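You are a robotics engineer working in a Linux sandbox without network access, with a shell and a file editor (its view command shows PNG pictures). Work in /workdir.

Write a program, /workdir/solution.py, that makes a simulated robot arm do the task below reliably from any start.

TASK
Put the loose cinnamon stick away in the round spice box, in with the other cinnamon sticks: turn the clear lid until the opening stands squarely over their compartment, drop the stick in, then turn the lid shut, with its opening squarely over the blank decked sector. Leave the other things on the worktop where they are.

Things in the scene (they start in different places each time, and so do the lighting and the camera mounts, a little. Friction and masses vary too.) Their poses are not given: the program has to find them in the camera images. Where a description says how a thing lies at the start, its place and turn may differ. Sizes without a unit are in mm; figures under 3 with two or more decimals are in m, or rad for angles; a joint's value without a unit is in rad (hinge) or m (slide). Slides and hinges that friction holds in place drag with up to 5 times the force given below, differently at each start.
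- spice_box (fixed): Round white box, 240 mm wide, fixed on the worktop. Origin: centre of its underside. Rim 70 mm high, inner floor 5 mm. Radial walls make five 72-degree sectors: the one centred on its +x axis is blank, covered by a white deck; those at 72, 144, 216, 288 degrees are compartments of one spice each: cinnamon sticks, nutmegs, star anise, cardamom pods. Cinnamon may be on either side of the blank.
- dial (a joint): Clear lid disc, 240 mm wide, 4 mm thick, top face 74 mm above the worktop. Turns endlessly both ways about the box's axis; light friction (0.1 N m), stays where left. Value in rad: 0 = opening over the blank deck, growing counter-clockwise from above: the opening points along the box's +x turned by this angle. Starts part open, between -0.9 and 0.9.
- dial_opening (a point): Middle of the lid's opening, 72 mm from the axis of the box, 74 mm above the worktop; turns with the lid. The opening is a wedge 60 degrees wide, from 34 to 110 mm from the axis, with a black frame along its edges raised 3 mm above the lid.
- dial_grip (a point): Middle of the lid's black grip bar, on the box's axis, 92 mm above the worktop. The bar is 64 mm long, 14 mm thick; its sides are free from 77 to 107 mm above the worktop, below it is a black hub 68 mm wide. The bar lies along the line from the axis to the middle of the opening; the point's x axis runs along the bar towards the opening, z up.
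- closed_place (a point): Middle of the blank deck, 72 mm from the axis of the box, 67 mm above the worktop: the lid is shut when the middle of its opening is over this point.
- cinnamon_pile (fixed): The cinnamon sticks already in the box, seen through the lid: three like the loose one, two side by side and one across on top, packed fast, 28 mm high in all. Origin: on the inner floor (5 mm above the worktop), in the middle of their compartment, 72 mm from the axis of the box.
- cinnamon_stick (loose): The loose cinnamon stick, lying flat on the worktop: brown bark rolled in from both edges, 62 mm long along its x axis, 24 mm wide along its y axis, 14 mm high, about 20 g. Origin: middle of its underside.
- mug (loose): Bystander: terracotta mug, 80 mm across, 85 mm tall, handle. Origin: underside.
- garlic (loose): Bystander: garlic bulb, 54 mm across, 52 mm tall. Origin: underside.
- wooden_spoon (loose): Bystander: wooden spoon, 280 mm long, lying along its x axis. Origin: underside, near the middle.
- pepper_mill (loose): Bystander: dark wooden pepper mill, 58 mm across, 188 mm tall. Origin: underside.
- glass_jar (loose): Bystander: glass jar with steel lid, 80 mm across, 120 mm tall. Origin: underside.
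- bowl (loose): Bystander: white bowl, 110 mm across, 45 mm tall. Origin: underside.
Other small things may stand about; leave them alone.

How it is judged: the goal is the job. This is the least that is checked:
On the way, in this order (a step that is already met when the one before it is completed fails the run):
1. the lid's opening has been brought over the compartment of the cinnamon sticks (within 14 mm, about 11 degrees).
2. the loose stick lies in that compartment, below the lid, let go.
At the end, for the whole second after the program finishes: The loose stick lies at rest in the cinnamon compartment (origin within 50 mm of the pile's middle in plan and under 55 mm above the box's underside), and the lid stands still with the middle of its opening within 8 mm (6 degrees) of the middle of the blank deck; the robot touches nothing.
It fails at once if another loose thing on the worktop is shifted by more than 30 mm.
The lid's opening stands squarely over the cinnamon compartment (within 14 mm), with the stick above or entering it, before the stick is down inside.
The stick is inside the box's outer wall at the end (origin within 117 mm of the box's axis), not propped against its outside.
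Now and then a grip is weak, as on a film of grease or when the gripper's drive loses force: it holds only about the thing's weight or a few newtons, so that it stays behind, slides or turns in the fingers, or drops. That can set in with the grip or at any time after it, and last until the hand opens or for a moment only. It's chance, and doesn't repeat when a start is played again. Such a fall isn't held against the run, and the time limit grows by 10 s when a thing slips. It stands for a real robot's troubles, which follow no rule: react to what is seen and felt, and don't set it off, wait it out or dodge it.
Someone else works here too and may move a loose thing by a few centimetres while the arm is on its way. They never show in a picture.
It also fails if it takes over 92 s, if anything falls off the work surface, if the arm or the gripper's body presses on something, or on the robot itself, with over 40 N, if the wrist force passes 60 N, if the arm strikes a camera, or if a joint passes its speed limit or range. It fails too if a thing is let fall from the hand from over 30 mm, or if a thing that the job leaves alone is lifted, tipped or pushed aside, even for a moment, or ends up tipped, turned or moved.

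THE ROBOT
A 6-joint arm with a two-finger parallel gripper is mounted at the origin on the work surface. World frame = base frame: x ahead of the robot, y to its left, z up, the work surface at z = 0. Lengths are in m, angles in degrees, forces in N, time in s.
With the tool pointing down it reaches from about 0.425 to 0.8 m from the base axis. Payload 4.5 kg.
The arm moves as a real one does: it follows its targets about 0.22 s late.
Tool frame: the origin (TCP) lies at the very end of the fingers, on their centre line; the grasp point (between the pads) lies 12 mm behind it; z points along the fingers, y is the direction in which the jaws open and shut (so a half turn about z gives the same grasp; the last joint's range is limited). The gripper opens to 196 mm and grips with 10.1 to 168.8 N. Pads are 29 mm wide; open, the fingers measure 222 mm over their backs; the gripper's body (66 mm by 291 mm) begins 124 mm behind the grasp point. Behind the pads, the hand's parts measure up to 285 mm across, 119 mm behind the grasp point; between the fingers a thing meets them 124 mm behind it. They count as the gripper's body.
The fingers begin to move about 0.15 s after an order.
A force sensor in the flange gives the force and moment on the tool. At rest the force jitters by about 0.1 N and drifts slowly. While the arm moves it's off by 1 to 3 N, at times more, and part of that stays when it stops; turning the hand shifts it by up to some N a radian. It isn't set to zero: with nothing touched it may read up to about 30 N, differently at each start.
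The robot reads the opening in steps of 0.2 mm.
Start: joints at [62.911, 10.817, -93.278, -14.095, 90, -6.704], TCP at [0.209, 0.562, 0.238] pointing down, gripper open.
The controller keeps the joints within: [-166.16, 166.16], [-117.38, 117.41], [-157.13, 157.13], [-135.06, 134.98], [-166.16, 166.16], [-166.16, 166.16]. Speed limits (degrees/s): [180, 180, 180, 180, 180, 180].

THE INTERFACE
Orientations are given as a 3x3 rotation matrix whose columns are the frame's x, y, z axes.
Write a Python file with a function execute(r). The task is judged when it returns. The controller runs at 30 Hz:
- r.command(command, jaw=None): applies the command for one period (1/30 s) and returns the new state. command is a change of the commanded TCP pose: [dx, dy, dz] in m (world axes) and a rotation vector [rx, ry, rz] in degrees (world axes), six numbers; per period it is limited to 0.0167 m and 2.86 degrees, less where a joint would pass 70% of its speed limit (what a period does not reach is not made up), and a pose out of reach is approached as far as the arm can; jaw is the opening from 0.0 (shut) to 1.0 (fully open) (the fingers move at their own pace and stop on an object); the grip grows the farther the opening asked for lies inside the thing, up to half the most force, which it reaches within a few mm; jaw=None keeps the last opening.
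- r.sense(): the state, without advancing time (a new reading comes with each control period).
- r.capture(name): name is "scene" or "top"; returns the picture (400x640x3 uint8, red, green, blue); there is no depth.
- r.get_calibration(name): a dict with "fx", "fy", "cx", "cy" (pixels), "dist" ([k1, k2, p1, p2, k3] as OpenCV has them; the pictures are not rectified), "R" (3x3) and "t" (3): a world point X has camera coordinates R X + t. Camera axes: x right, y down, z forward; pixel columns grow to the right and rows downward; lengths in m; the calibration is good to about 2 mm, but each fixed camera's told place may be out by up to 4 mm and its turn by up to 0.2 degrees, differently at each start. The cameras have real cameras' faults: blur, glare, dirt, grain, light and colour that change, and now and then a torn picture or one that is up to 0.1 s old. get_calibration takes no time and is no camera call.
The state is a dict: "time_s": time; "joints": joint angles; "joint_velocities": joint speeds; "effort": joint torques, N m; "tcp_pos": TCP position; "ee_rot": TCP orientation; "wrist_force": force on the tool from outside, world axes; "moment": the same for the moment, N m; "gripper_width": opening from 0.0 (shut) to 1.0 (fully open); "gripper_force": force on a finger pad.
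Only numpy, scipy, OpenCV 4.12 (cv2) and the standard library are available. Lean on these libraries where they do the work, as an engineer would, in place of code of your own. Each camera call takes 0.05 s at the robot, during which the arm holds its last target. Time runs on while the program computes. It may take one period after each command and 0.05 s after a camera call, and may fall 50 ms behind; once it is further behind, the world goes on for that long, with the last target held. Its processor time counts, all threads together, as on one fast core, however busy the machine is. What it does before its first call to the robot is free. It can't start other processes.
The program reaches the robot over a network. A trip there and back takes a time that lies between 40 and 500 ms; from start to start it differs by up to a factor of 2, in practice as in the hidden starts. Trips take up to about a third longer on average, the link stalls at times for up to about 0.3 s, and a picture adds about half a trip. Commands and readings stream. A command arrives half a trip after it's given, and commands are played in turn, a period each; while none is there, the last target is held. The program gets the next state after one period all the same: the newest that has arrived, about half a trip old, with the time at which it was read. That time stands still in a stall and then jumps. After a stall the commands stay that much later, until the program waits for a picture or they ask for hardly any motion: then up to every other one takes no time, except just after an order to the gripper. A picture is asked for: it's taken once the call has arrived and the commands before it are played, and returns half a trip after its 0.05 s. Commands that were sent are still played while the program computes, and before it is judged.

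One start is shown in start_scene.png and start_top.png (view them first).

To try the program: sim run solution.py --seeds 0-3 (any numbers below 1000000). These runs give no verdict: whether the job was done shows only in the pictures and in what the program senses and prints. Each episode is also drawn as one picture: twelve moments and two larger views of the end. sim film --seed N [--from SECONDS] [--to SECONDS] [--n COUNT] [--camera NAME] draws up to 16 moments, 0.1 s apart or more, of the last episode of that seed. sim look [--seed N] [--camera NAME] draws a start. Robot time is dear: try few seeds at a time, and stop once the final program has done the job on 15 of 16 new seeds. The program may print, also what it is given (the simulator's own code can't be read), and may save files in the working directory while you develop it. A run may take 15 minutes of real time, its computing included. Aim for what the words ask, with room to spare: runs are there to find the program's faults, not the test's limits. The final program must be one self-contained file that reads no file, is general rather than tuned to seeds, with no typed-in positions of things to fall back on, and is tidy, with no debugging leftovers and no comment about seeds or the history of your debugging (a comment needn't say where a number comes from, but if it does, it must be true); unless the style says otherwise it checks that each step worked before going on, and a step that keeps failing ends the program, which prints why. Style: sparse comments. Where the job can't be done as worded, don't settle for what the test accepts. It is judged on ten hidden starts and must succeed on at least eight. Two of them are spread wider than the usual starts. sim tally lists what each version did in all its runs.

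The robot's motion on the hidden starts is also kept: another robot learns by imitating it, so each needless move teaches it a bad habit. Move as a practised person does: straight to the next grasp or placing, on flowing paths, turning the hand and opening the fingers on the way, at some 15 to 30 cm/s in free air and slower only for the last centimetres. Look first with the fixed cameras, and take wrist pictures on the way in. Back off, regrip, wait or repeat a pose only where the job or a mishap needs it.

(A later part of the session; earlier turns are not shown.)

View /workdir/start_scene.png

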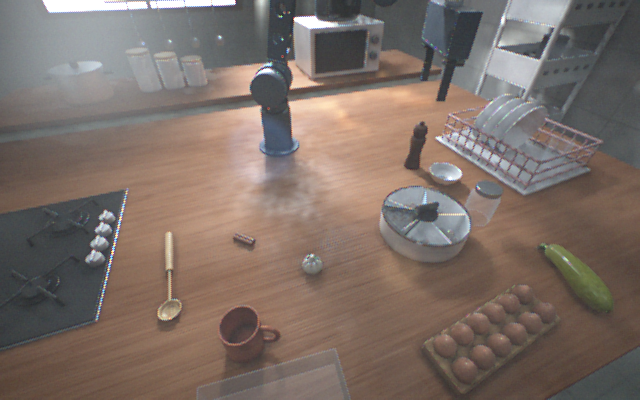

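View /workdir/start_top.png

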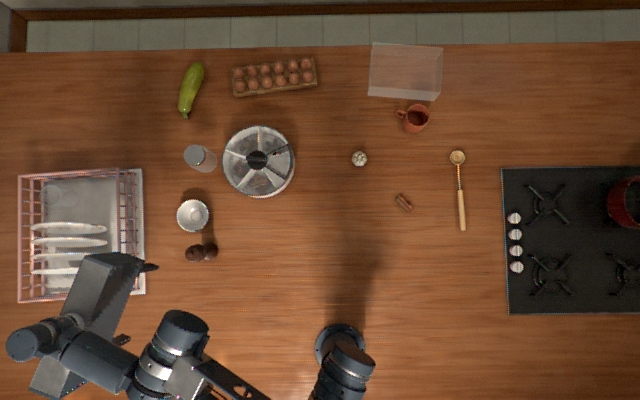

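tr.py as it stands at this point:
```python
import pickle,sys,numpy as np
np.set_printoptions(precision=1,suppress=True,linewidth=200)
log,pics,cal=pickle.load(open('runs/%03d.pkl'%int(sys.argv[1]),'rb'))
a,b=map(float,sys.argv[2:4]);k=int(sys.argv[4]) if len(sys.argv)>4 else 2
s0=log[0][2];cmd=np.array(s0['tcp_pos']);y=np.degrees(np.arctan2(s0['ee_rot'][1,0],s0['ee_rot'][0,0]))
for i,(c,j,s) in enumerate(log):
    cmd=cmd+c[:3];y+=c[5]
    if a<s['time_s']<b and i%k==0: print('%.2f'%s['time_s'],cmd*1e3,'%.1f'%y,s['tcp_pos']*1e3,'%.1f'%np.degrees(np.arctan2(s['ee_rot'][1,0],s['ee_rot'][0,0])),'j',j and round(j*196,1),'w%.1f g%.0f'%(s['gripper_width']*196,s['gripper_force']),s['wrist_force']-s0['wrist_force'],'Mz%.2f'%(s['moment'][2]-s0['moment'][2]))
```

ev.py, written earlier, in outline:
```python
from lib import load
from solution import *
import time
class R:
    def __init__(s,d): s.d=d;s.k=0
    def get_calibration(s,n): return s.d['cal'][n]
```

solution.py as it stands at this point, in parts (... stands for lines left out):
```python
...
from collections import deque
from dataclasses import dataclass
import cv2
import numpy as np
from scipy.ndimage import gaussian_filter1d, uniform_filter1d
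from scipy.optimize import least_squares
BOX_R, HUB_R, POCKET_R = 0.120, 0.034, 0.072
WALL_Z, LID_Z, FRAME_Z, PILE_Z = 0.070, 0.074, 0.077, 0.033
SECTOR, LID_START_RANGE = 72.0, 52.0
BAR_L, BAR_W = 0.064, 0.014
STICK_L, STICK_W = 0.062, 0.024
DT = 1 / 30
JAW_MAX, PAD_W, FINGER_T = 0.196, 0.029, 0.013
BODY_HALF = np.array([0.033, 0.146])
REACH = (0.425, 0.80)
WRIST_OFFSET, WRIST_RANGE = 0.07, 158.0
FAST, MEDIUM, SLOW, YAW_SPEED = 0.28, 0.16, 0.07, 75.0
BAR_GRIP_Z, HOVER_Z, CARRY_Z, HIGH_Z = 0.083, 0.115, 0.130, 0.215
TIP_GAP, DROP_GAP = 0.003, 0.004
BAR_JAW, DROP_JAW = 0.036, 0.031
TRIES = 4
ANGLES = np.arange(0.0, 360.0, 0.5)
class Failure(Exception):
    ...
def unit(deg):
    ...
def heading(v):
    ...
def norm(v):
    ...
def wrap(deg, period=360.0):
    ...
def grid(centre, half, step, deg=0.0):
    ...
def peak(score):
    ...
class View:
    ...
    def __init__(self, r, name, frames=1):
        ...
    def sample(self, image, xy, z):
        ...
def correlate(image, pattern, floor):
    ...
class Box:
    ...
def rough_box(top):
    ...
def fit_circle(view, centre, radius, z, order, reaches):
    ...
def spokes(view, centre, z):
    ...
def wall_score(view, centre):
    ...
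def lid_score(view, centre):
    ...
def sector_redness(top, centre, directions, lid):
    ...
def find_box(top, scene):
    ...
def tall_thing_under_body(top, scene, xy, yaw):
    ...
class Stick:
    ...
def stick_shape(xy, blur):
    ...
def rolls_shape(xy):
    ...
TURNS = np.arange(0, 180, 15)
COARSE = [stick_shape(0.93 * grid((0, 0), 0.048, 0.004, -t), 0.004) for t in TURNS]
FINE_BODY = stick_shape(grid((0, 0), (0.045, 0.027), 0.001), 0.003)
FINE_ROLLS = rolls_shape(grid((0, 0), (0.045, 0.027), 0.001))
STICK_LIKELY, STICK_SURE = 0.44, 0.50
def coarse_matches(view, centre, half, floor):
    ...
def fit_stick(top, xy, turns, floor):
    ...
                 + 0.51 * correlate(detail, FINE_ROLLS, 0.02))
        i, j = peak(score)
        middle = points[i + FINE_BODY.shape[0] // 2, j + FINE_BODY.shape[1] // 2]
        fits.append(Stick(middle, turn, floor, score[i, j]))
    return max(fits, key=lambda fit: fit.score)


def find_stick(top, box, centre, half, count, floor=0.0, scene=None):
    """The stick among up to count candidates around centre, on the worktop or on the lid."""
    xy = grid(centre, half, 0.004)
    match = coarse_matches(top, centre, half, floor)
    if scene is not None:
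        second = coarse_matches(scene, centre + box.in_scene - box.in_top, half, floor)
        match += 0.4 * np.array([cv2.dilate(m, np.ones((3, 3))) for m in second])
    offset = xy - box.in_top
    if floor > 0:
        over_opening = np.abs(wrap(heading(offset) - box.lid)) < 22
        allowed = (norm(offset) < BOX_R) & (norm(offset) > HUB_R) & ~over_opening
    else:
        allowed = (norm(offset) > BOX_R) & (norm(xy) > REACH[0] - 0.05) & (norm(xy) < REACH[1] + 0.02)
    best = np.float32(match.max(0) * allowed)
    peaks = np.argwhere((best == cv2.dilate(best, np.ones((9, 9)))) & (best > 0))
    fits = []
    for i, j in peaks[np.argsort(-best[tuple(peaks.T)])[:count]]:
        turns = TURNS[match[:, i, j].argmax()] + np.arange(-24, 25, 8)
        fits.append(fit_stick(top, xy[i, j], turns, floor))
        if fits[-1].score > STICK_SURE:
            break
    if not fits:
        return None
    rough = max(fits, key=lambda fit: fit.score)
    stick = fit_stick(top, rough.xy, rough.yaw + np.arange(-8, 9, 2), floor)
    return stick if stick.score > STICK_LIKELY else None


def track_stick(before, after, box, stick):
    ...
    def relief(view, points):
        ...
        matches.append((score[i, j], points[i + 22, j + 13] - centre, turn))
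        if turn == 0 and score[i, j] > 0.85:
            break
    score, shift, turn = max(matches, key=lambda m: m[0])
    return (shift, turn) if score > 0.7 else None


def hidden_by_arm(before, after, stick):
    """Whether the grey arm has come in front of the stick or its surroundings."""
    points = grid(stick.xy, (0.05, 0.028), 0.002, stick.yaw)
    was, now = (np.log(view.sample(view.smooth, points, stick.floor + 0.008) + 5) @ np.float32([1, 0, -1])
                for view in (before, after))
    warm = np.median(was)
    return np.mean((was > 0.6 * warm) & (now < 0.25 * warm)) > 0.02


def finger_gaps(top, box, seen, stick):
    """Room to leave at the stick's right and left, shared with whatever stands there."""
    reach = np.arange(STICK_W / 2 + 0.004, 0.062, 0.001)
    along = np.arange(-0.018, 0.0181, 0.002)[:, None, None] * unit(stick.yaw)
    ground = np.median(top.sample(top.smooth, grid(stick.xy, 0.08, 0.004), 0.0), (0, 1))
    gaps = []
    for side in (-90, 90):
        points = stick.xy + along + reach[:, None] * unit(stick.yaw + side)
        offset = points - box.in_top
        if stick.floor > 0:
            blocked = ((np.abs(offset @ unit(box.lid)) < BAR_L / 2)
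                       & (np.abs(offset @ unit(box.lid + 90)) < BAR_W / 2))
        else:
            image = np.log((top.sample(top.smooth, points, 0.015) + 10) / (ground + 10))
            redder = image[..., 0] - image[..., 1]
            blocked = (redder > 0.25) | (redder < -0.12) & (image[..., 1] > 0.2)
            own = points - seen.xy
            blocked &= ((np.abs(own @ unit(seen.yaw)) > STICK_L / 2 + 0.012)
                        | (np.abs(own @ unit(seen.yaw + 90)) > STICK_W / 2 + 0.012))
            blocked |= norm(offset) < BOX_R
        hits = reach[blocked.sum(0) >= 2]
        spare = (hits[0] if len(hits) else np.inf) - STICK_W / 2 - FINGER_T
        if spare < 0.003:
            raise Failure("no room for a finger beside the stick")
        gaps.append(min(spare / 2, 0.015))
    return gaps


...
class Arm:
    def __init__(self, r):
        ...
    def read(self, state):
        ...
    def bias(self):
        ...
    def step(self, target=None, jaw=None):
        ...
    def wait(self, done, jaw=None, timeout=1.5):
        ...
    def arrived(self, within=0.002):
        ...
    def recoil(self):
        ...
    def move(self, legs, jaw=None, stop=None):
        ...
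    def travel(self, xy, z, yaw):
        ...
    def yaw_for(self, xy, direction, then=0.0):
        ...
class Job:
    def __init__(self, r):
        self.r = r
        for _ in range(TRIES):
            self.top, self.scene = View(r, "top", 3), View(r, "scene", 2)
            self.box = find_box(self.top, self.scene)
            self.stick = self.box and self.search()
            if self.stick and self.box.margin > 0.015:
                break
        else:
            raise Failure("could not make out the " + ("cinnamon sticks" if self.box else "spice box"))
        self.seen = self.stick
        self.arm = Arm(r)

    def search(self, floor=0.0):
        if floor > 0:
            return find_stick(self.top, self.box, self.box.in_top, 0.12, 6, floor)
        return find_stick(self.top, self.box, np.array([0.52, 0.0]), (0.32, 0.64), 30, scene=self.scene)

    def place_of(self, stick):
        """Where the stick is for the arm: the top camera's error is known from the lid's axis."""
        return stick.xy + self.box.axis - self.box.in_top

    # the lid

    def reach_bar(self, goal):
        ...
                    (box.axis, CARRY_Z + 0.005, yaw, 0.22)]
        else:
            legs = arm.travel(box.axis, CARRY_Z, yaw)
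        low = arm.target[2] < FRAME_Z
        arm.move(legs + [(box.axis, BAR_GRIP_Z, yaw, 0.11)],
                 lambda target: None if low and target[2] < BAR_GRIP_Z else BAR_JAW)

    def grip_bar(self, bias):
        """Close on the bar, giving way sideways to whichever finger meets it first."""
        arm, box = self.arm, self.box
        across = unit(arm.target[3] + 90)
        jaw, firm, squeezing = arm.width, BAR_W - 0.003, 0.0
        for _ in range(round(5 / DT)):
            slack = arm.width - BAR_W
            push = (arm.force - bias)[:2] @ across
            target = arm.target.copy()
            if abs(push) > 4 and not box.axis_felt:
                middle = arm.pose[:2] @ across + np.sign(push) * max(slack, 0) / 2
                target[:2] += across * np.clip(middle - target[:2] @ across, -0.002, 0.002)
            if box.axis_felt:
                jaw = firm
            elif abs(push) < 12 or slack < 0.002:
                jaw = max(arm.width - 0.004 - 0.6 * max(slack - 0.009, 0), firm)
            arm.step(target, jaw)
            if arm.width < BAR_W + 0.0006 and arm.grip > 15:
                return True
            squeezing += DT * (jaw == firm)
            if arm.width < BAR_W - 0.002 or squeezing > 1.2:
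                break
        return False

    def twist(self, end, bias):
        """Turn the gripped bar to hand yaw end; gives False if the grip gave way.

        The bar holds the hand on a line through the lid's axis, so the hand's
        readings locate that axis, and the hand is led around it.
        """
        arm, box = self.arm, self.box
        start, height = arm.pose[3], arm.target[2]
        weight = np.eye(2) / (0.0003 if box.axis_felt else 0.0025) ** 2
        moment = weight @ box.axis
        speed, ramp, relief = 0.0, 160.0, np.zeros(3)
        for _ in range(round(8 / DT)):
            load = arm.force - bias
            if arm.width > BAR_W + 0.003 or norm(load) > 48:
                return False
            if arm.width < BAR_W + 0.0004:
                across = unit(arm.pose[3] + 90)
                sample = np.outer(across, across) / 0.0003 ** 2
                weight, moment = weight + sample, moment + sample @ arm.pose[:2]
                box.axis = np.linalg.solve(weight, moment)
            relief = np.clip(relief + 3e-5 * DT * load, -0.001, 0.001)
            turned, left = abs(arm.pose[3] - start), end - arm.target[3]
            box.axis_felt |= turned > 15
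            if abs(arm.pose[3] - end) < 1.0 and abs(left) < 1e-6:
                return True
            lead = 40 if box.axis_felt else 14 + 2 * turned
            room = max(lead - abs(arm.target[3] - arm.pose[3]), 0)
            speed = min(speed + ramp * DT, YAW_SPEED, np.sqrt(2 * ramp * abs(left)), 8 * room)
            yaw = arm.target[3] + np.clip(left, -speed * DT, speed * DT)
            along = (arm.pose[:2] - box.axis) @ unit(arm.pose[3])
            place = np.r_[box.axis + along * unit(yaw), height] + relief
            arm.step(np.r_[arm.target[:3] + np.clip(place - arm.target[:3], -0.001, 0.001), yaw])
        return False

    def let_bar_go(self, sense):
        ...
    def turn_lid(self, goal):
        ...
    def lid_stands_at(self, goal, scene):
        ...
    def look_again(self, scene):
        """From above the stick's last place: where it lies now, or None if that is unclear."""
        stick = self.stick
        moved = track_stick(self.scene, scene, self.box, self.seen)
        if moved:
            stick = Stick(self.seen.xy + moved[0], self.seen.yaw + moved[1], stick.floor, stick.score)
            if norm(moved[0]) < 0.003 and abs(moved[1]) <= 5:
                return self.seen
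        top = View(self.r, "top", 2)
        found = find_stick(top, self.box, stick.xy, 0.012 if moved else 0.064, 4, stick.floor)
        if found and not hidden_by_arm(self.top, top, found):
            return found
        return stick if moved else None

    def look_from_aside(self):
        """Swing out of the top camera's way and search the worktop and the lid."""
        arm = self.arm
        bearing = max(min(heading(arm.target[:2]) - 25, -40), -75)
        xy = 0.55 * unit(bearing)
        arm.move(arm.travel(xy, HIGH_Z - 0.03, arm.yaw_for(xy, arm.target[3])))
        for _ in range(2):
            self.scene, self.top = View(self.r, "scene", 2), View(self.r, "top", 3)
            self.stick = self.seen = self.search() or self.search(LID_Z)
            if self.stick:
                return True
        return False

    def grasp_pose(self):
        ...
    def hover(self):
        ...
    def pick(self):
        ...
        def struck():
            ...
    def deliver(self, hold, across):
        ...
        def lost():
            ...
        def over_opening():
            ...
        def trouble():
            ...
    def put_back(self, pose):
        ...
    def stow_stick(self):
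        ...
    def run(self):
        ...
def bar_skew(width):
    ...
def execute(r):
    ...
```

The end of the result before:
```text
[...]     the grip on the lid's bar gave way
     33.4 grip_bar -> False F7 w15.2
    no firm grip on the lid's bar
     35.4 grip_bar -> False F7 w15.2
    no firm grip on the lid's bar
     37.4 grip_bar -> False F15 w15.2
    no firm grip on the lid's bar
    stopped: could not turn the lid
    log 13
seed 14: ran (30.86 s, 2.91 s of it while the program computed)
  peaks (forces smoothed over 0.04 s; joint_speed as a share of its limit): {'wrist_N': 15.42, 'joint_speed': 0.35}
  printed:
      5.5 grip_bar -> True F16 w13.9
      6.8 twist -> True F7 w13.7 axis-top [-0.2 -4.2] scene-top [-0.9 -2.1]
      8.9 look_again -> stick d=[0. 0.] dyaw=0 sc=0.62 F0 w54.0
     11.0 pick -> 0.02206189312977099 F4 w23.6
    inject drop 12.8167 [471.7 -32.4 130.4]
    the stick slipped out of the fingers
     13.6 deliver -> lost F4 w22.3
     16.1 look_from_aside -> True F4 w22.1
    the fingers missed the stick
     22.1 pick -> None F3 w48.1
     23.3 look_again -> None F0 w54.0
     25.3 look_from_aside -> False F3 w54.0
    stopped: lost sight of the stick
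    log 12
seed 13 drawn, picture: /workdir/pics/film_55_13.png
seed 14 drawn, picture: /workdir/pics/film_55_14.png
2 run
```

```bash
cd /workdir; python3 tr.py 13 3.6 5.6 1; echo; python3 tr.py 11 4.8 6.4 2; cat > v8.py <<'E'
import pickle,sys
from ev import *
rows=[]
for run,ks in eval(sys.argv[1]):
  log,pics,cal=pickle.load(open('runs/%03d.pkl'%run,'rb'));print([(i,round(p[0],1),p[1]) for i,p in enumerate(pics)])
  o=[]
  for t,n,im in [pics[k] for k in ks]:
    V=View(R({'cal':cal,n:[im]}),n);a=V.sample(V.rgb,grid((.52,-.02),.25,.0011,180),.03);o.append(np.uint8(np.clip(a/np.median(a[...,0])*150,0,255))[...,::-1])
  rows.append(np.hstack(o))
cv2.imwrite('z.png',np.vstack(rows))
E
python3 v8.py "[(13,(3,5,6,-1)),(12,(0,6,8,-1))]"
```

View /workdir/z.png

```text
3.61 [569.5 174.1  93.5] 122.5 [566.7 178.3 130.5] 122.0 j 36.0 w36.0 g0 [ 1.7 -2.   0.1] Mz0.38
3.64 [569.5 174.1  90.4] 122.5 [567.6 177.2 126.6] 122.1 j 36.0 w36.0 g0 [ 1.2 -2.4 -0.7] Mz0.38
3.68 [569.5 174.1  87.9] 122.5 [568.5 176.3 121.9] 122.2 j 36.0 w36.0 g0 [ 1.  -2.4 -0. ] Mz0.38
3.72 [569.5 174.1  85.9] 122.5 [569.  175.7 118.1] 122.3 j 36.0 w36.0 g0 [ 0.2 -1.3 -0.3] Mz0.38
3.74 [569.5 174.1  84.5] 122.5 [569.2 175.4 115.3] 122.4 j 36.0 w36.0 g0 [ 0.1 -0.8  1.1] Mz0.37
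3.78 [569.5 174.1  83.6] 122.5 [569.6 175.1 110.6] 122.4 j 36.0 w36.0 g0 [ 1.3 -1.6  0.9] Mz0.38
3.81 [569.5 174.1  83.2] 122.5 [569.7 174.9 107.9] 122.4 j 36.0 w36.0 g0 [ 0.5 -1.9  0.8] Mz0.39
3.83 [569.5 174.1  83. ] 122.5 [569.8 174.8 106.1] 122.4 j 36.0 w36.0 g0 [ 0.7 -2.   0.3] Mz0.39
3.88 [569.5 174.1  83. ] 122.5 [569.9 174.6 100.9] 122.5 j 36.0 w36.0 g0 [ 0.3 -1.9 -1. ] Mz0.38
3.92 [569.5 174.1  83. ] 122.5 [569.9 174.5  97. ] 122.5 j 24.2 w36.0 g0 [ 0.3 -2.1  0. ] Mz0.38
3.94 [569.5 174.1  83. ] 122.5 [569.9 174.5  94.9] 122.5 j 24.2 w36.0 g0 [-0.3 -2.2  0.4] Mz0.38
3.98 [569.5 174.1  83. ] 122.5 [569.8 174.4  92.4] 122.5 j 24.2 w36.0 g0 [ 0.8 -2.3  0.3] Mz0.39
4.02 [569.5 174.1  83. ] 122.5 [569.8 174.4  89.9] 122.5 j 24.2 w36.0 g0 [ 0.6 -2.2 -0.8] Mz0.39
4.04 [569.5 174.1  83. ] 122.5 [569.7 174.3  88.7] 122.5 j 24.2 w36.0 g0 [ 0.2 -2.  -0.5] Mz0.38
4.08 [569.5 174.1  83. ] 122.5 [569.7 174.3  87.1] 122.5 j 24.2 w36.0 g0 [ 0.5 -2.1 -0.6] Mz0.38
4.11 [569.5 174.1  83. ] 122.5 [569.7 174.3  86.4] 122.5 j 24.2 w36.0 g0 [ 0.7 -1.9 -0.5] Mz0.37
4.14 [569.5 174.1  83. ] 122.5 [569.7 174.3  85.7] 122.5 j 24.2 w35.6 g0 [ 1.  -1.9 -0.4] Mz0.37
4.17 [569.5 174.1  83. ] 122.5 [569.7 174.3  85.2] 122.5 j 24.0 w32.5 g0 [ 0.8 -1.7 -0.4] Mz0.37
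4.22 [569.5 174.1  83. ] 122.5 [569.8 174.3  84.7] 122.5 j 22.8 w27.6 g0 [ 0.5 -1.6  0.1] Mz0.38
4.24 [569.5 174.1  83. ] 122.5 [569.8 174.3  84.5] 122.5 j 20.9 w26.2 g0 [ 0.6 -1.7  0.7] Mz0.38
4.28 [569.5 174.1  83. ] 122.5 [569.8 174.3  84.3] 122.5 j 20.3 w25.2 g0 [ 0.4 -1.9  0.6] Mz0.39
4.30 [569.5 174.1  83. ] 122.5 [569.8 174.3  84.2] 122.5 j 19.9 w24.9 g0 [ 0.9 -2.   0.6] Mz0.38
4.35 [569.5 174.1  83. ] 122.5 [569.8 174.3  84. ] 122.5 j 19.7 w24.5 g0 [ 0.8 -2.   0.5] Mz0.38
4.38 [569.5 174.1  83. ] 122.5 [569.8 174.3  83.9] 122.5 j 19.6 w24.3 g0 [ 0.8 -1.9  0.6] Mz0.38
4.41 [569.5 174.1  83. ] 122.5 [569.7 174.2  83.8] 122.5 j 19.5 w24.3 g0 [ 0.8 -2.   0.7] Mz0.38
4.45 [569.5 174.1  83. ] 122.5 [569.7 174.2  83.7] 122.5 j 19.5 w23.7 g0 [ 0.8 -2.   0.8] Mz0.38
4.48 [569.5 174.1  83. ] 122.5 [569.7 174.2  83.7] 122.5 j 19.3 w22.6 g0 [ 0.9 -2.2  0.6] Mz0.38
4.51 [569.5 174.1  83. ] 122.5 [569.7 174.2  83.6] 122.5 j 18.6 w21.9 g0 [ 0.9 -1.9  0.7] Mz0.37
4.54 [569.5 174.1  83. ] 122.5 [569.7 174.2  83.6] 122.5 j 17.9 w21.0 g0 [ 0.7 -1.9  0.8] Mz0.38
4.58 [569.5 174.1  83. ] 122.5 [569.7 174.2  83.5] 122.5 j 17.0 w20.4 g0 [ 1.  -1.9  0.7] Mz0.39
4.61 [569.5 174.1  83. ] 122.5 [569.6 174.2  83.5] 122.5 j 16.4 w20.0 g0 [ 0.9 -1.8  0.7] Mz0.39
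4.65 [569.5 174.1  83. ] 122.5 [569.6 174.2  83.5] 122.5 j 16.0 w19.9 g0 [ 0.8 -2.   0.7] Mz0.38
4.67 [569.5 174.1  83. ] 122.5 [569.6 174.2  83.5] 122.5 j 15.9 w19.7 g0 [ 0.1 -2.1  1.2] Mz0.39
4.70 [569.5 174.1  83. ] 122.5 [569.6 174.2  83.5] 122.5 j 15.7 w19.7 g1 [-0.6 -2.5  1.9] Mz0.40
4.74 [569.5 174.1  83. ] 122.5 [569.6 174.2  83.4] 122.5 j 15.7 w19.3 g3 [-5.3 -4.4  6. ] Mz0.45
4.78 [567.8 173.   83. ] 122.5 [569.5 174.1  83.4] 122.5 j 15.3 w18.9 g8 [-13.8  -6.6  14.5] Mz0.51
4.81 [567.4 172.7  83. ] 122.5 [569.3 173.9  83.3] 122.5 j 15.3 w18.4 g13 [-25.5  -9.4  27.1] Mz0.57
4.84 [567.5 172.8  83. ] 122.5 [569.1 173.7  83.1] 122.5 j 15.3 w17.8 g15 [-29.  -10.6  31.5] Mz0.58
4.88 [567.5 172.8  83. ] 122.5 [568.9 173.6  83.1] 122.5 j 15.3 w17.3 g18 [-35.7 -11.6  37.5] Mz0.60
4.91 [567.5 172.8  83. ] 122.5 [568.8 173.5  83.1] 122.5 j 15.3 w16.9 g19 [-37.1 -12.3  38.9] Mz0.60
4.94 [567.5 172.8  83. ] 122.5 [568.6 173.4  83.1] 122.5 j 15.3 w16.5 g18 [-34.4 -12.   36.9] Mz0.59
4.97 [567.5 172.8  83. ] 122.5 [568.4 173.3  83.1] 122.5 j 15.3 w16.3 g13 [-24.6  -8.7  28.1] Mz0.57
4.99 [567.4 172.7  83. ] 122.5 [568.3 173.2  83.1] 122.5 j 15.3 w16.1 g9 [-15.9  -7.7  18.1] Mz0.53
5.03 [567.4 172.7  83. ] 122.5 [568.2 173.   82.8] 122.5 j 15.3 w15.8 g4 [-7.6 -4.9  9.2] Mz0.46
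5.08 [567.3 172.7  83. ] 122.5 [568.  172.8  82.6] 122.5 j 11.8 w15.6 g1 [-0.6 -3.   2.5] Mz0.40
5.10 [567.3 172.7  83. ] 122.5 [567.9 172.8  82.5] 122.5 j 11.6 w15.4 g0 [ 0.9 -2.2  0.7] Mz0.40
5.13 [567.3 172.7  83. ] 122.5 [567.8 172.9  82.4] 122.5 j 11.4 w15.4 g0 [ 1.2 -1.8  0.3] Mz0.39
5.17 [567.3 172.7  83. ] 122.5 [567.6 172.9  82.3] 122.5 j 11.4 w15.4 g0 [ 1.2 -1.6  0.5] Mz0.39
5.21 [567.3 172.7  83. ] 122.5 [567.5 172.8  82.3] 122.5 j 11.4 w15.4 g0 [ 0.8 -1.5  0.6] Mz0.39
5.25 [567.3 172.7  83. ] 122.5 [567.4 172.8  82.4] 122.5 j 11.4 w15.2 g0 [ 0.7 -1.4  0.3] Mz0.38
5.28 [567.3 172.7  83. ] 122.5 [567.4 172.8  82.5] 122.5 j 11.2 w15.2 g0 [ 1.  -1.3  0.5] Mz0.40
5.31 [567.3 172.7  83. ] 122.5 [567.4 172.8  82.6] 122.5 j 11.2 w15.0 g0 [ 1.1 -1.4  0.4] Mz0.39
5.34 [567.3 172.7  83. ] 122.5 [567.3 172.7  82.7] 122.5 j 11.0 w13.7 g71 [ 3.1 -1.8 -1. ] Mz0.28
5.38 [567.3 172.7  83. ] 122.3 [567.3 172.7  82.7] 122.5 j None w13.7 g84 [ 5.2 -0.9 -5.2] Mz0.26
5.41 [567.3 172.7  83. ] 122.0 [567.3 172.7  82.7] 122.5 j None w13.7 g84 [ 6.  -0.7 -6.8] Mz0.26
5.44 [567.3 172.7  83. ] 121.4 [567.3 172.7  82.7] 122.5 j None w13.7 g84 [ 7.3 -0.3 -8.1] Mz0.27
5.48 [567.3 172.7  83. ] 120.7 [567.3 172.7  82.7] 122.5 j None w13.7 g84 [ 7.8  0.  -8.6] Mz0.28
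5.51 [567.3 172.7  83. ] 119.8 [567.3 172.7  82.7] 122.5 j None w13.7 g84 [ 8.  -0.1 -8.7] Mz0.27
5.54 [567.3 172.7  83. ] 118.8 [567.3 172.7  82.7] 122.5 j None w13.7 g84 [ 8.1  0.1 -8.7] Mz0.28
5.58 [567.3 172.7  83. ] 117.5 [567.3 172.7  82.7] 122.5 j None w13.7 g84 [ 8.  -0.  -8.7] Mz0.31

4.86 [622.  212.4  83. ] 110.5 [622.3 212.5  84.2] 110.5 j 19.9 w24.9 g0 [-0.  -0.8  0.4] Mz0.02
4.93 [622.  212.4  83. ] 110.5 [622.3 212.5  83.9] 110.5 j 19.6 w24.3 g0 [ 0.1 -0.6  0.4] Mz0.03
4.99 [622.  212.4  83. ] 110.5 [622.2 212.5  83.8] 110.5 j 19.5 w24.3 g0 [ 0.1 -0.8  0.4] Mz0.02
5.07 [622.  212.4  83. ] 110.5 [622.2 212.5  83.6] 110.5 j 19.5 w24.1 g0 [ 0.  -0.8  0.4] Mz0.02
5.12 [622.  212.4  83. ] 110.5 [622.2 212.5  83.6] 110.5 j 19.4 w24.1 g0 [ 0.  -0.9  0.3] Mz0.01
5.19 [622.  212.4  83. ] 110.5 [622.2 212.5  83.5] 110.5 j 19.2 w22.3 g0 [-0.1 -0.8  0.3] Mz0.01
5.27 [622.  212.4  83. ] 110.5 [622.1 212.5  83.5] 110.5 j 17.0 w20.4 g0 [ 0.2 -0.6  0.5] Mz0.01
5.33 [622.  212.4  83. ] 110.5 [622.1 212.4  83.4] 110.5 j 16.0 w19.9 g0 [ 0.1 -0.8  0.4] Mz0.01
5.40 [622.  212.4  83. ] 110.5 [622.1 212.4  83.4] 110.5 j 15.7 w19.7 g0 [ 0.  -0.7  0.5] Mz0.02
5.46 [622.  212.4  83. ] 110.5 [622.1 212.4  83.4] 110.5 j 15.5 w19.5 g0 [ 0.1 -0.7  0.5] Mz0.01
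5.53 [622.  212.4  83. ] 110.5 [622.1 212.4  83.4] 110.5 j 15.5 w19.5 g0 [ 0.1 -0.7  0.2] Mz0.03
5.60 [622.  212.4  83. ] 110.5 [622.1 212.4  83.4] 110.5 j 15.5 w19.1 g0 [ 0.  -0.8  0.4] Mz0.01
5.66 [622.  212.4  83. ] 110.5 [622.1 212.5  83.4] 110.5 j 14.7 w17.8 g0 [ 0.1 -0.7  0.4] Mz0.02
5.72 [622.  212.4  83. ] 110.5 [622.  212.4  83.3] 110.5 j 13.1 w16.7 g4 [-8.  -3.7  6.7] Mz0.11
5.78 [620.8 211.9  83. ] 110.5 [621.8 212.4  83.2] 110.5 j 12.7 w16.1 g11 [-19.6  -7.7  20.6] Mz0.24
5.87 [620.9 211.9  83. ] 110.5 [621.8 212.4  83.2] 110.5 j 12.0 w16.0 g13 [-23.8  -9.   24.7] Mz0.23
5.93 [620.9 212.   83. ] 110.5 [621.7 212.4  83.2] 110.5 j 11.8 w15.8 g13 [-23.7  -8.9  24.6] Mz0.24
6.00 [620.9 211.9  83. ] 110.5 [621.7 212.3  83.2] 110.5 j 11.8 w15.8 g14 [-25.2  -9.6  25.5] Mz0.24
6.07 [620.9 212.   83. ] 110.5 [621.5 212.3  83.2] 110.5 j 11.6 w15.2 g16 [-30.  -10.4  29.8] Mz0.24
6.13 [621.9 212.5  83. ] 110.3 [620.9 212.1  83.1] 110.5 j None w13.9 g17 [-32.1 -11.5  31.9] Mz0.23
6.18 [620.8 212.   83.1] 109.4 [620.8 212.   83.2] 110.5 j None w13.7 g48 [-19.9  -6.9  22.5] Mz0.16
6.23 [620.7 212.   83.1] 107.8 [620.8 212.   83.2] 110.5 j None w13.7 g64 [-17.7  -6.2  20.8] Mz0.15
6.33 [620.7 212.   83.2] 105.5 [620.8 212.   83.2] 110.5 j None w13.7 g84 [-16.1  -5.7  19.8] Mz0.16
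6.39 [620.7 212.   83.2] 102.5 [620.8 212.   83.2] 110.5 j None w13.7 g84 [-15.6  -5.5  19.5] Mz0.17
[(0, 0, 'top'), (1, 0, 'top'), (2, 0, 'top'), (3, 0, 'scene'), (4, 0, 'scene'), (5, 10.1, 'scene'), (6, 10.1, 'top'), (7, 10.1, 'top'), (8, 12.0, 'scene'), (9, 12.0, 'scene'), (10, 12.0, 'top'), (11, 12.0, 'top'), (12, 12.0, 'top'), (13, 22.1, 'scene'), (14, 22.1, 'scene'), (15, 22.1, 'top'), (16, 22.1, 'top'), (17, 22.1, 'top'), (18, 22.1, 'scene'), (19, 22.1, 'scene'), (20, 22.1, 'top'), (21, 22.1, 'top'), (22, 22.1, 'top')]
[(0, 0, 'top'), (1, 0, 'top'), (2, 0, 'top'), (3, 0, 'scene'), (4, 0, 'scene'), (5, 8.9, 'scene'), (6, 16.1, 'scene'), (7, 16.1, 'scene'), (8, 16.1, 'top'), (9, 16.1, 'top'), (10, 16.1, 'top'), (11, 23.3, 'scene'), (12, 23.3, 'top'), (13, 23.3, 'top'), (14, 25.3, 'scene'), (15, 25.3, 'scene'), (16, 25.3, 'top'), (17, 25.3, 'top'), (18, 25.3, 'top'), (19, 25.3, 'scene'), (20, 25.3, 'scene'), (21, 25.3, 'top'), (22, 25.3, 'top'), (23, 25.3, 'top')]
```

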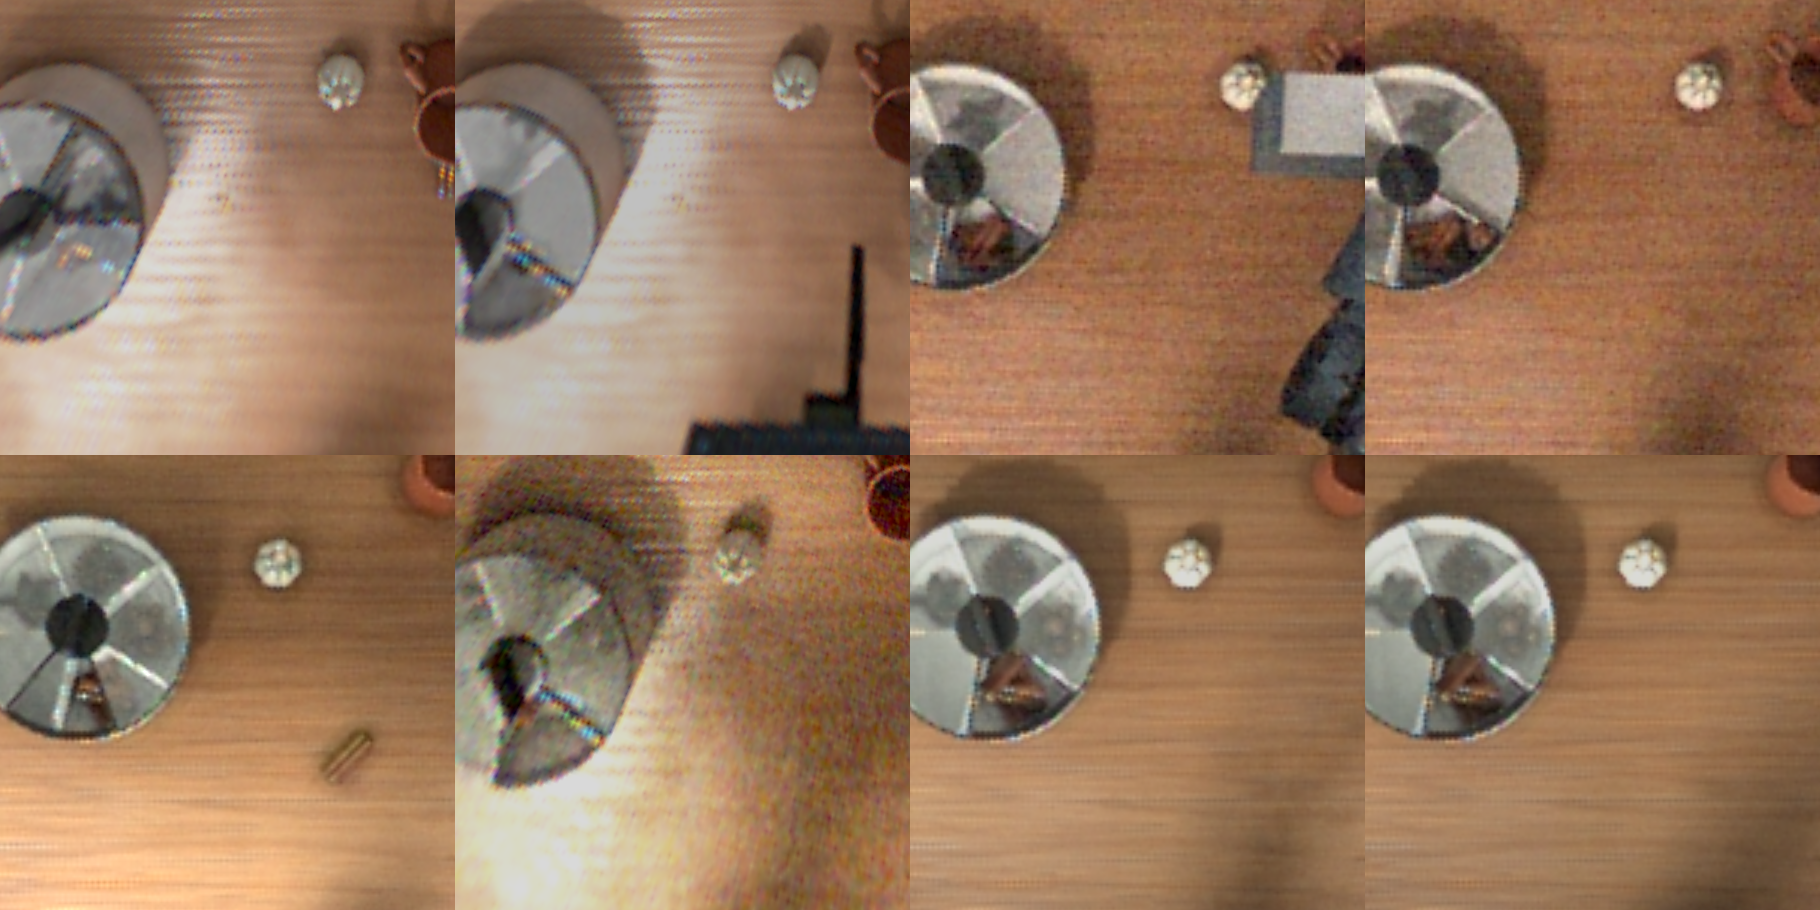

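```bash
cd /workdir; python3 - <<'E'
s=open('solution.py').read()
a=s.index('    def grip_bar');b=s.index('    def twist')
s=s[:a]+'''    def centre_on_bar(self, bias):
        """Close gently until a finger feels the bar, and move the hand's middle onto it."""
        arm, box = self.arm, self.box
        across = unit(arm.target[3] + 90)
        jaw = BAR_W + 0.010
        for _ in range(round(4 / DT)):
            slack = arm.width - BAR_W
            push = (arm.force - bias)[:2] @ across
            if abs(push) > 2.5 and arm.grip > 0.8:
                middle = arm.pose[:2] @ across + np.sign(push) * max(slack, 0) / 2
                shift = across * (middle - arm.target[:2] @ across)
                box.axis = box.axis + shift
                arm.step(arm.target + [*shift, 0, 0], arm.width)
                arm.wait(lambda: abs(arm.pose[:2] @ across - middle) < max(0.0005, slack / 4), timeout=0.8)
                return
            if slack < 0.0016:
                return
            if slack < 0.014:
                jaw = min(jaw, max(jaw - 0.0055 * DT, arm.width - 0.003))
            arm.step(jaw=jaw)

    def grip_bar(self, bias):
        arm = self.arm
        if not self.box.axis_felt:
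            self.centre_on_bar(bias)
        return arm.wait(lambda: arm.width < BAR_W + 0.0015 and arm.grip > 20, BAR_W - 0.003, 1.2)

'''+s[b:]
s=s.replace("if arm.width > BAR_W + 0.003 or norm(load) > 48:","if arm.width > BAR_W + 0.003 or norm(load) > 50:")
open('solution.py','w').write(s)
E
cat > v9.py <<'E'
import pickle,sys
from ev import *
import solution
def views(run,tk,sk):
    log,pics,cal=pickle.load(open('runs/%03d.pkl'%run,'rb'))
    return View(R({'cal':cal,'top':[pics[k][2] for k in tk]}),'top',len(tk)),View(R({'cal':cal,'scene':[pics[k][2] for k in sk]}),'scene',len(sk))
for run,tk,sk in((12,(8,9,10),(6,7)),(12,(16,17,18),(14,15)),(13,(15,16,17),(13,14))):
    b=find_box(*views(run,(0,1,2),(3,4)));b.lid=b.cinnamon;T,S=views(run,tk,sk)
    solution.STICK_LIKELY=0
    print(b.in_top,b.lid,find_stick(T,b,np.array([.52,0]),(.32,.64),30,scene=S),find_stick(T,b,b.in_top,.12,6,LID_Z))
E
python3 v9.py;cat solution.py tail.py > dev.py; sim run dev.py --seeds 12-13 | grep -v drawn
```

```text
[0.58 0.14] 201.5 Stick(xy=array([ 0.34, -0.42]), yaw=np.int64(133), floor=0.0, score=np.float32(0.46746325)) Stick(xy=array([0.54, 0.27]), yaw=np.int64(18), floor=0.074, score=np.float32(0.24455638))
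[0.58 0.14] 201.5 Stick(xy=array([ 0.21, -0.56]), yaw=np.int64(0), floor=0.0, score=np.float32(0.19280282)) Stick(xy=array([0.54, 0.27]), yaw=np.int64(18), floor=0.074, score=np.float32(0.23661438))
[0.57 0.18] 202.0 Stick(xy=array([ 0.58, -0.05]), yaw=np.int64(88), floor=0.0, score=np.float32(0.34120142)) Stick(xy=array([0.5 , 0.11]), yaw=np.int64(132), floor=0.074, score=np.float32(0.22229308))
seed 12: ran (24.83 s, 0.09 s of it while the program computed)
  peaks (forces smoothed over 0.04 s; joint_speed as a share of its limit): {'wrist_N': 38.12, 'joint_speed': 0.41}
  printed:
      7.4 grip_bar -> True F40 w13.7
     10.2 twist -> True F26 w13.7 axis-top [ 0.2 -4. ] scene-top [ 6.6 -9.5]
     12.3 look_again -> stick d=[0. 0.] dyaw=0 sc=0.65 F0 w54.0
     14.5 pick -> 0.02187636641221374 F3 w23.4
     18.3 deliver -> in F4 w28.6
     20.2 grip_bar -> True F7 w13.7
     22.0 twist -> True F7 w13.7 axis-top [ 0.3 -4. ] scene-top [ 6.6 -9.5]
    the stick is put away and the lid is shut
    log 14
seed 13: ran (28.42 s, 0.32 s of it while the program computed)
  peaks (forces smoothed over 0.04 s; joint_speed as a share of its limit): {'wrist_N': 24.92, 'joint_speed': 0.41}; upsets: ['cinnamon_stick was moved 32 mm at 10.0 s']
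  printed:
      6.0 grip_bar -> True F28 w13.7
      8.3 twist -> True F10 w13.7 axis-top [-4.1 -4.3] scene-top [-3.1 -6.4]
     10.8 look_again -> None F0 w54.0
     12.8 look_from_aside -> True F6 w54.0
     17.1 pick -> 0.02187636641221374 F5 w23.4
     21.4 deliver -> in F5 w28.9
     23.7 grip_bar -> True F2 w13.7
     25.6 twist -> True F6 w13.7 axis-top [-4.  -4.3] scene-top [-3.1 -6.4]
    the stick is put away and the lid is shut
    log 15
2 run
```

```bash
cd /workdir; python3 tr.py 14 5.2 7.6 2 | cut -c1-140; python3 - <<'E'
s=open('solution.py').read()
def rep(a,b):
    global s
    assert s.count(a)==1,a
    s=s.replace(a,b)
rep("    warm = np.median(was)\n","    worktop = np.median(before.sample(before.smooth, grid(stick.xy, 0.25, 0.01), 0.0), (0, 1)) + 5\n    warm = np.log(worktop[0] / worktop[2])\n")
rep("def find_stick(top, box, centre, half, count, floor=0.0, scene=None):\n    \"\"\"The stick among up to count candidates around centre, on the worktop or on the lid.\"\"\"",
'''def find_stick(top, clear, box, centre, half, count, floor=0.0, scene=None):
    """The stick among up to count candidates around centre, on the worktop or on the lid.

    clear is a top picture without the arm over the work.
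    """''')
rep('''        fits.append(fit_stick(top, xy[i, j], turns, floor))
        if fits[-1].score > STICK_SURE:
            break
''','''        fit = fit_stick(top, xy[i, j], turns, floor)
        if not hidden_by_arm(clear, top, fit):
            fits.append(fit)
            if fit.score > STICK_SURE:
                break
''')
a=s.index('def hidden_by_arm');b=s.index('def finger_gaps');h=s[a:b];s=s[:a]+s[b:]
rep('def find_stick',h+'def find_stick')
rep('''            self.box = find_box(self.top, self.scene)
            self.stick = self.box and self.search()
''','''            self.clear = self.top
            self.box = find_box(self.top, self.scene)
            self.stick = self.box and self.search(np.array([0.52, 0.0]), (0.32, 0.64), 30)
''')
a=s.index('    def search');b=s.index('    def place_of')
s=s[:a]+'''    def search(self, centre, half, count, floor=0.0):
        return find_stick(self.top, self.clear, self.box, centre, half, count, floor, self.scene)

'''+s[b:]
rep('''        top = View(self.r, "top", 2)
        found = find_stick(top, self.box, stick.xy, 0.012 if moved else 0.064, 4, stick.floor)
        if found and not hidden_by_arm(self.top, top, found):
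            return found
        return stick if moved else None
''','''        found = find_stick(View(self.r, "top", 2), self.clear, self.box, stick.xy,
                           0.012 if moved else 0.064, 3, stick.floor)
        return found or (stick if moved else None)
''')
rep('''        bearing = max(min(heading(arm.target[:2]) - 25, -40), -75)
''','''        last = arm.pose[:2]
        bearing = np.clip(heading(last) - 25, -75, -40)
''')
rep("self.search() or self.search(LID_Z)","(self.search(last, 0.24, 10)\n                                      or self.search(self.box.in_top, BOX_R, 4, LID_Z))")
open('solution.py','w').write(s)
E
sed -i 's/find_stick(T,b,/find_stick(T,T,b,/' ev.py; OMP_NUM_THREADS=1 python3 ev.py | awk '{printf "%s ",$0; if(NR%3==0)print ""}' | sed 's/(array[^)]*), np.int64(0))//g;s/\[15. 15.\]//g'
```

```text
5.25 [622.  212.4  83. ] 110.5 [622.1 212.5  83.5] 110.5 j 21.5 w23.9 g0 [ 0.1 -0.7  0.4] Mz0.01
5.32 [622.  212.4  83. ] 110.5 [622.1 212.4  83.4] 110.5 j 21.2 w23.6 g0 [-0.  -0.6  0.5] Mz0.02
5.38 [622.  212.4  83. ] 110.5 [622.1 212.4  83.4] 110.5 j 20.8 w23.2 g0 [-0.2 -0.5  0.6] Mz0.02
5.44 [622.  212.4  83. ] 110.5 [622.1 212.4  83.4] 110.5 j 20.4 w22.8 g0 [ 0.  -0.4  0.6] Mz0.02
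5.52 [622.  212.4  83. ] 110.5 [622.1 212.4  83.4] 110.5 j 20.1 w22.4 g0 [ 0.1 -0.8  0.3] Mz0.02
5.58 [622.  212.4  83. ] 110.5 [622.1 212.4  83.4] 110.5 j 19.7 w22.1 g0 [ 0.1 -0.7  0.3] Mz0.02
5.64 [622.  212.4  83. ] 110.5 [622.1 212.4  83.4] 110.5 j 19.3 w21.7 g0 [ 0.1 -0.6  0.2] Mz0.01
5.71 [622.  212.4  83. ] 110.5 [622.1 212.5  83.4] 110.5 j 19.0 w21.3 g0 [ 0.3 -0.6  0.3] Mz0.02
5.77 [622.  212.4  83. ] 110.5 [622.1 212.5  83.4] 110.5 j 18.6 w21.2 g0 [-0.1 -0.6  0.4] Mz0.02
5.85 [622.  212.4  83. ] 110.5 [622.1 212.5  83.4] 110.5 j 18.2 w20.6 g0 [ 0.  -0.8  0.4] Mz0.02
5.92 [622.  212.4  83. ] 110.5 [622.1 212.5  83.4] 110.5 j 17.9 w20.2 g0 [ 0.2 -0.8  0.5] Mz0.01
5.98 [622.  212.4  83. ] 110.5 [622.1 212.5  83.4] 110.5 j 17.5 w19.9 g0 [-0.  -0.6  0.3] Mz0.00
6.05 [622.  212.4  83. ] 110.5 [622.1 212.5  83.4] 110.5 j 17.1 w19.5 g0 [-0.1 -0.6  0.5] Mz0.01
6.12 [622.  212.4  83. ] 110.5 [622.1 212.5  83.4] 110.5 j 16.8 w19.1 g0 [ 0.1 -0.7  0.4] Mz0.01
6.17 [622.  212.4  83. ] 110.5 [622.1 212.5  83.4] 110.5 j 16.4 w18.9 g0 [ 0.1 -0.6  0.4] Mz0.02
6.22 [622.  212.4  83. ] 110.5 [622.1 212.5  83.4] 110.5 j 16.0 w18.6 g0 [ 0.1 -0.7  0.5] Mz0.01
6.32 [622.  212.4  83. ] 110.5 [622.1 212.5  83.4] 110.5 j 15.7 w18.0 g0 [ 0.1 -0.7  0.3] Mz0.01
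6.38 [622.  212.4  83. ] 110.5 [622.1 212.5  83.4] 110.5 j 15.3 w17.6 g0 [ 0.  -0.7  0.5] Mz0.01
6.45 [622.  212.4  83. ] 110.5 [622.1 212.5  83.4] 110.5 j 14.9 w17.3 g0 [ 0.2 -0.6  0.4] Mz0.01
6.52 [622.  212.4  83. ] 110.5 [622.1 212.5  83.3] 110.5 j 14.6 w17.1 g1 [-2.4 -1.6  2.4] Mz0.05
6.58 [620.7 211.9  83. ] 110.5 [622.  212.4  83.3] 110.5 j None w16.7 g4 [-8.1 -3.7  7.8] Mz0.12
6.65 [620.7 211.9  83. ] 110.5 [621.9 212.4  83.2] 110.5 j None w16.3 g8 [-15.1  -6.3  15.4] Mz0.19
6.72 [620.7 211.9  83. ] 110.5 [621.8 212.4  83.2] 110.5 j None w16.1 g11 [-21.1  -8.5  22.5] Mz0.25
6.78 [620.7 211.9  83. ] 110.5 [621.7 212.4  83.2] 110.5 j None w15.8 g13 [-25.1  -9.2  26.3] Mz0.24
6.85 [620.7 211.9  83. ] 110.5 [621.6 212.3  83.2] 110.5 j None w15.4 g14 [-26.7  -9.5  27.7] Mz0.22
6.92 [620.7 211.9  83. ] 110.5 [621.2 212.2  82.8] 110.5 j None w15.0 g4 [-6.4 -2.8  7.1] Mz0.09
6.98 [620.7 211.9  83. ] 110.5 [621.  212.1  82.6] 110.5 j 11.0 w16.3 g0 [ 0.7 -0.4  0.7] Mz0.01
7.02 [620.7 211.9  83. ] 110.5 [620.9 212.1  82.5] 110.5 j 11.0 w16.7 g0 [ 0.6 -0.4  0.8] Mz0.01
7.11 [620.7 211.9  83. ] 110.5 [620.6 212.   82.2] 110.5 j 11.0 w17.1 g0 [ 0.4 -0.5  0.3] Mz0.01
7.18 [620.7 211.9  83. ] 110.5 [620.6 212.   82.4] 110.5 j 11.0 w17.1 g0 [ 0.1 -0.7  0.7] Mz0.01
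7.23 [620.7 211.9  83. ] 110.5 [620.6 212.   82.6] 110.5 j 11.0 w17.1 g0 [ 0.3 -0.6  0.5] Mz0.01
7.32 [620.7 211.9  83. ] 110.5 [620.6 212.   82.9] 110.5 j 11.0 w17.1 g0 [ 0.  -0.5  0.6] Mz0.01
7.38 [620.7 211.9  83. ] 110.5 [620.7 212.   83.1] 110.5 j 11.0 w13.7 g84 [ 5.8  1.  -4.3] Mz-0.02
7.43 [620.7 212.   83. ] 110.0 [620.7 212.   83.1] 110.5 j None w13.7 g84 [ 4.4  0.4 -4.3] Mz-0.00
7.52 [620.7 212.   83. ] 108.7 [620.7 212.   83.1] 110.5 j None w13.7 g84 [ 4.3  0.5 -3.9] Mz-0.01
7.58 [620.7 212.   83. ] 106.8 [620.7 212.   83.1] 110.5 j None w13.7 g84 [ 5.5  0.9 -5.5] Mz-0.02
0 0.18 [ 0.51 -0.17] 0.65   1 0.17 [ 0.48 -0.19] 0.71   2 0.17 [ 0.61 -0.24] 0.65   
3 0.16 [ 0.5  -0.36] 0.62   4 0.27 [ 0.58 -0.1 ] 0.66   5 0.17 [ 0.48 -0.25] 0.77   
6 0.18 [ 0.54 -0.36] 0.69   7 0.19 [ 0.59 -0.34] 0.77   8 0.17 [ 0.38 -0.26] 0.57   
9 0.16 [ 0.44 -0.26] 0.61   10 0.16 [ 0.46 -0.14] 0.71   11 0.17 [ 0.61 -0.09] 0.67   
12 0.16 [ 0.46 -0.35] 0.61   13 0.15 [ 0.44 -0.16] 0.63   14 0.16 [ 0.58 -0.26] 0.72  None 
15 0.18 [ 0.58 -0.1 ] 0.66 [ 9.5 15. ]  16 0.17 [ 0.57 -0.35] 0.74   17 0.16 [ 0.64 -0.21] 0.72   
18 0.17 [ 0.39 -0.32] 0.70   19 0.26 [ 0.55 -0.35] 0.56   20 0.16 [ 0.4 -0.2] 0.77   
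21 0.17 [ 0.4  -0.35] 0.67  None 22 0.16 [ 0.42 -0.23] 0.65   23 0.17 [ 0.53 -0.25] 0.77   
24 0.16 [ 0.61 -0.33] 0.71   25 0.18 [ 0.42 -0.27] 0.79   26 0.17 [ 0.55 -0.2 ] 0.73   
27 0.16 [ 0.54 -0.21] 0.58   28 0.19 [ 0.62 -0.2 ] 0.71 [ 8.5 15. ] None 29 0.16 [ 0.58 -0.26] 0.74   
30 0.17 [ 0.44 -0.18] 0.74   31 0.17 [ 0.55 -0.25] 0.56   32 0.16 [ 0.52 -0.31] 0.72   
33 0.16 [ 0.53 -0.2 ] 0.77   34 0.16 [ 0.48 -0.27] 0.64   35 0.16 [ 0.41 -0.17] 0.70   
36 0.16 [ 0.35 -0.35] 0.67   37 0.17 [ 0.46 -0.26] 0.51   38 0.17 [ 0.47 -0.4 ] 0.76   
39 0.17 [ 0.42 -0.34] 0.72
```

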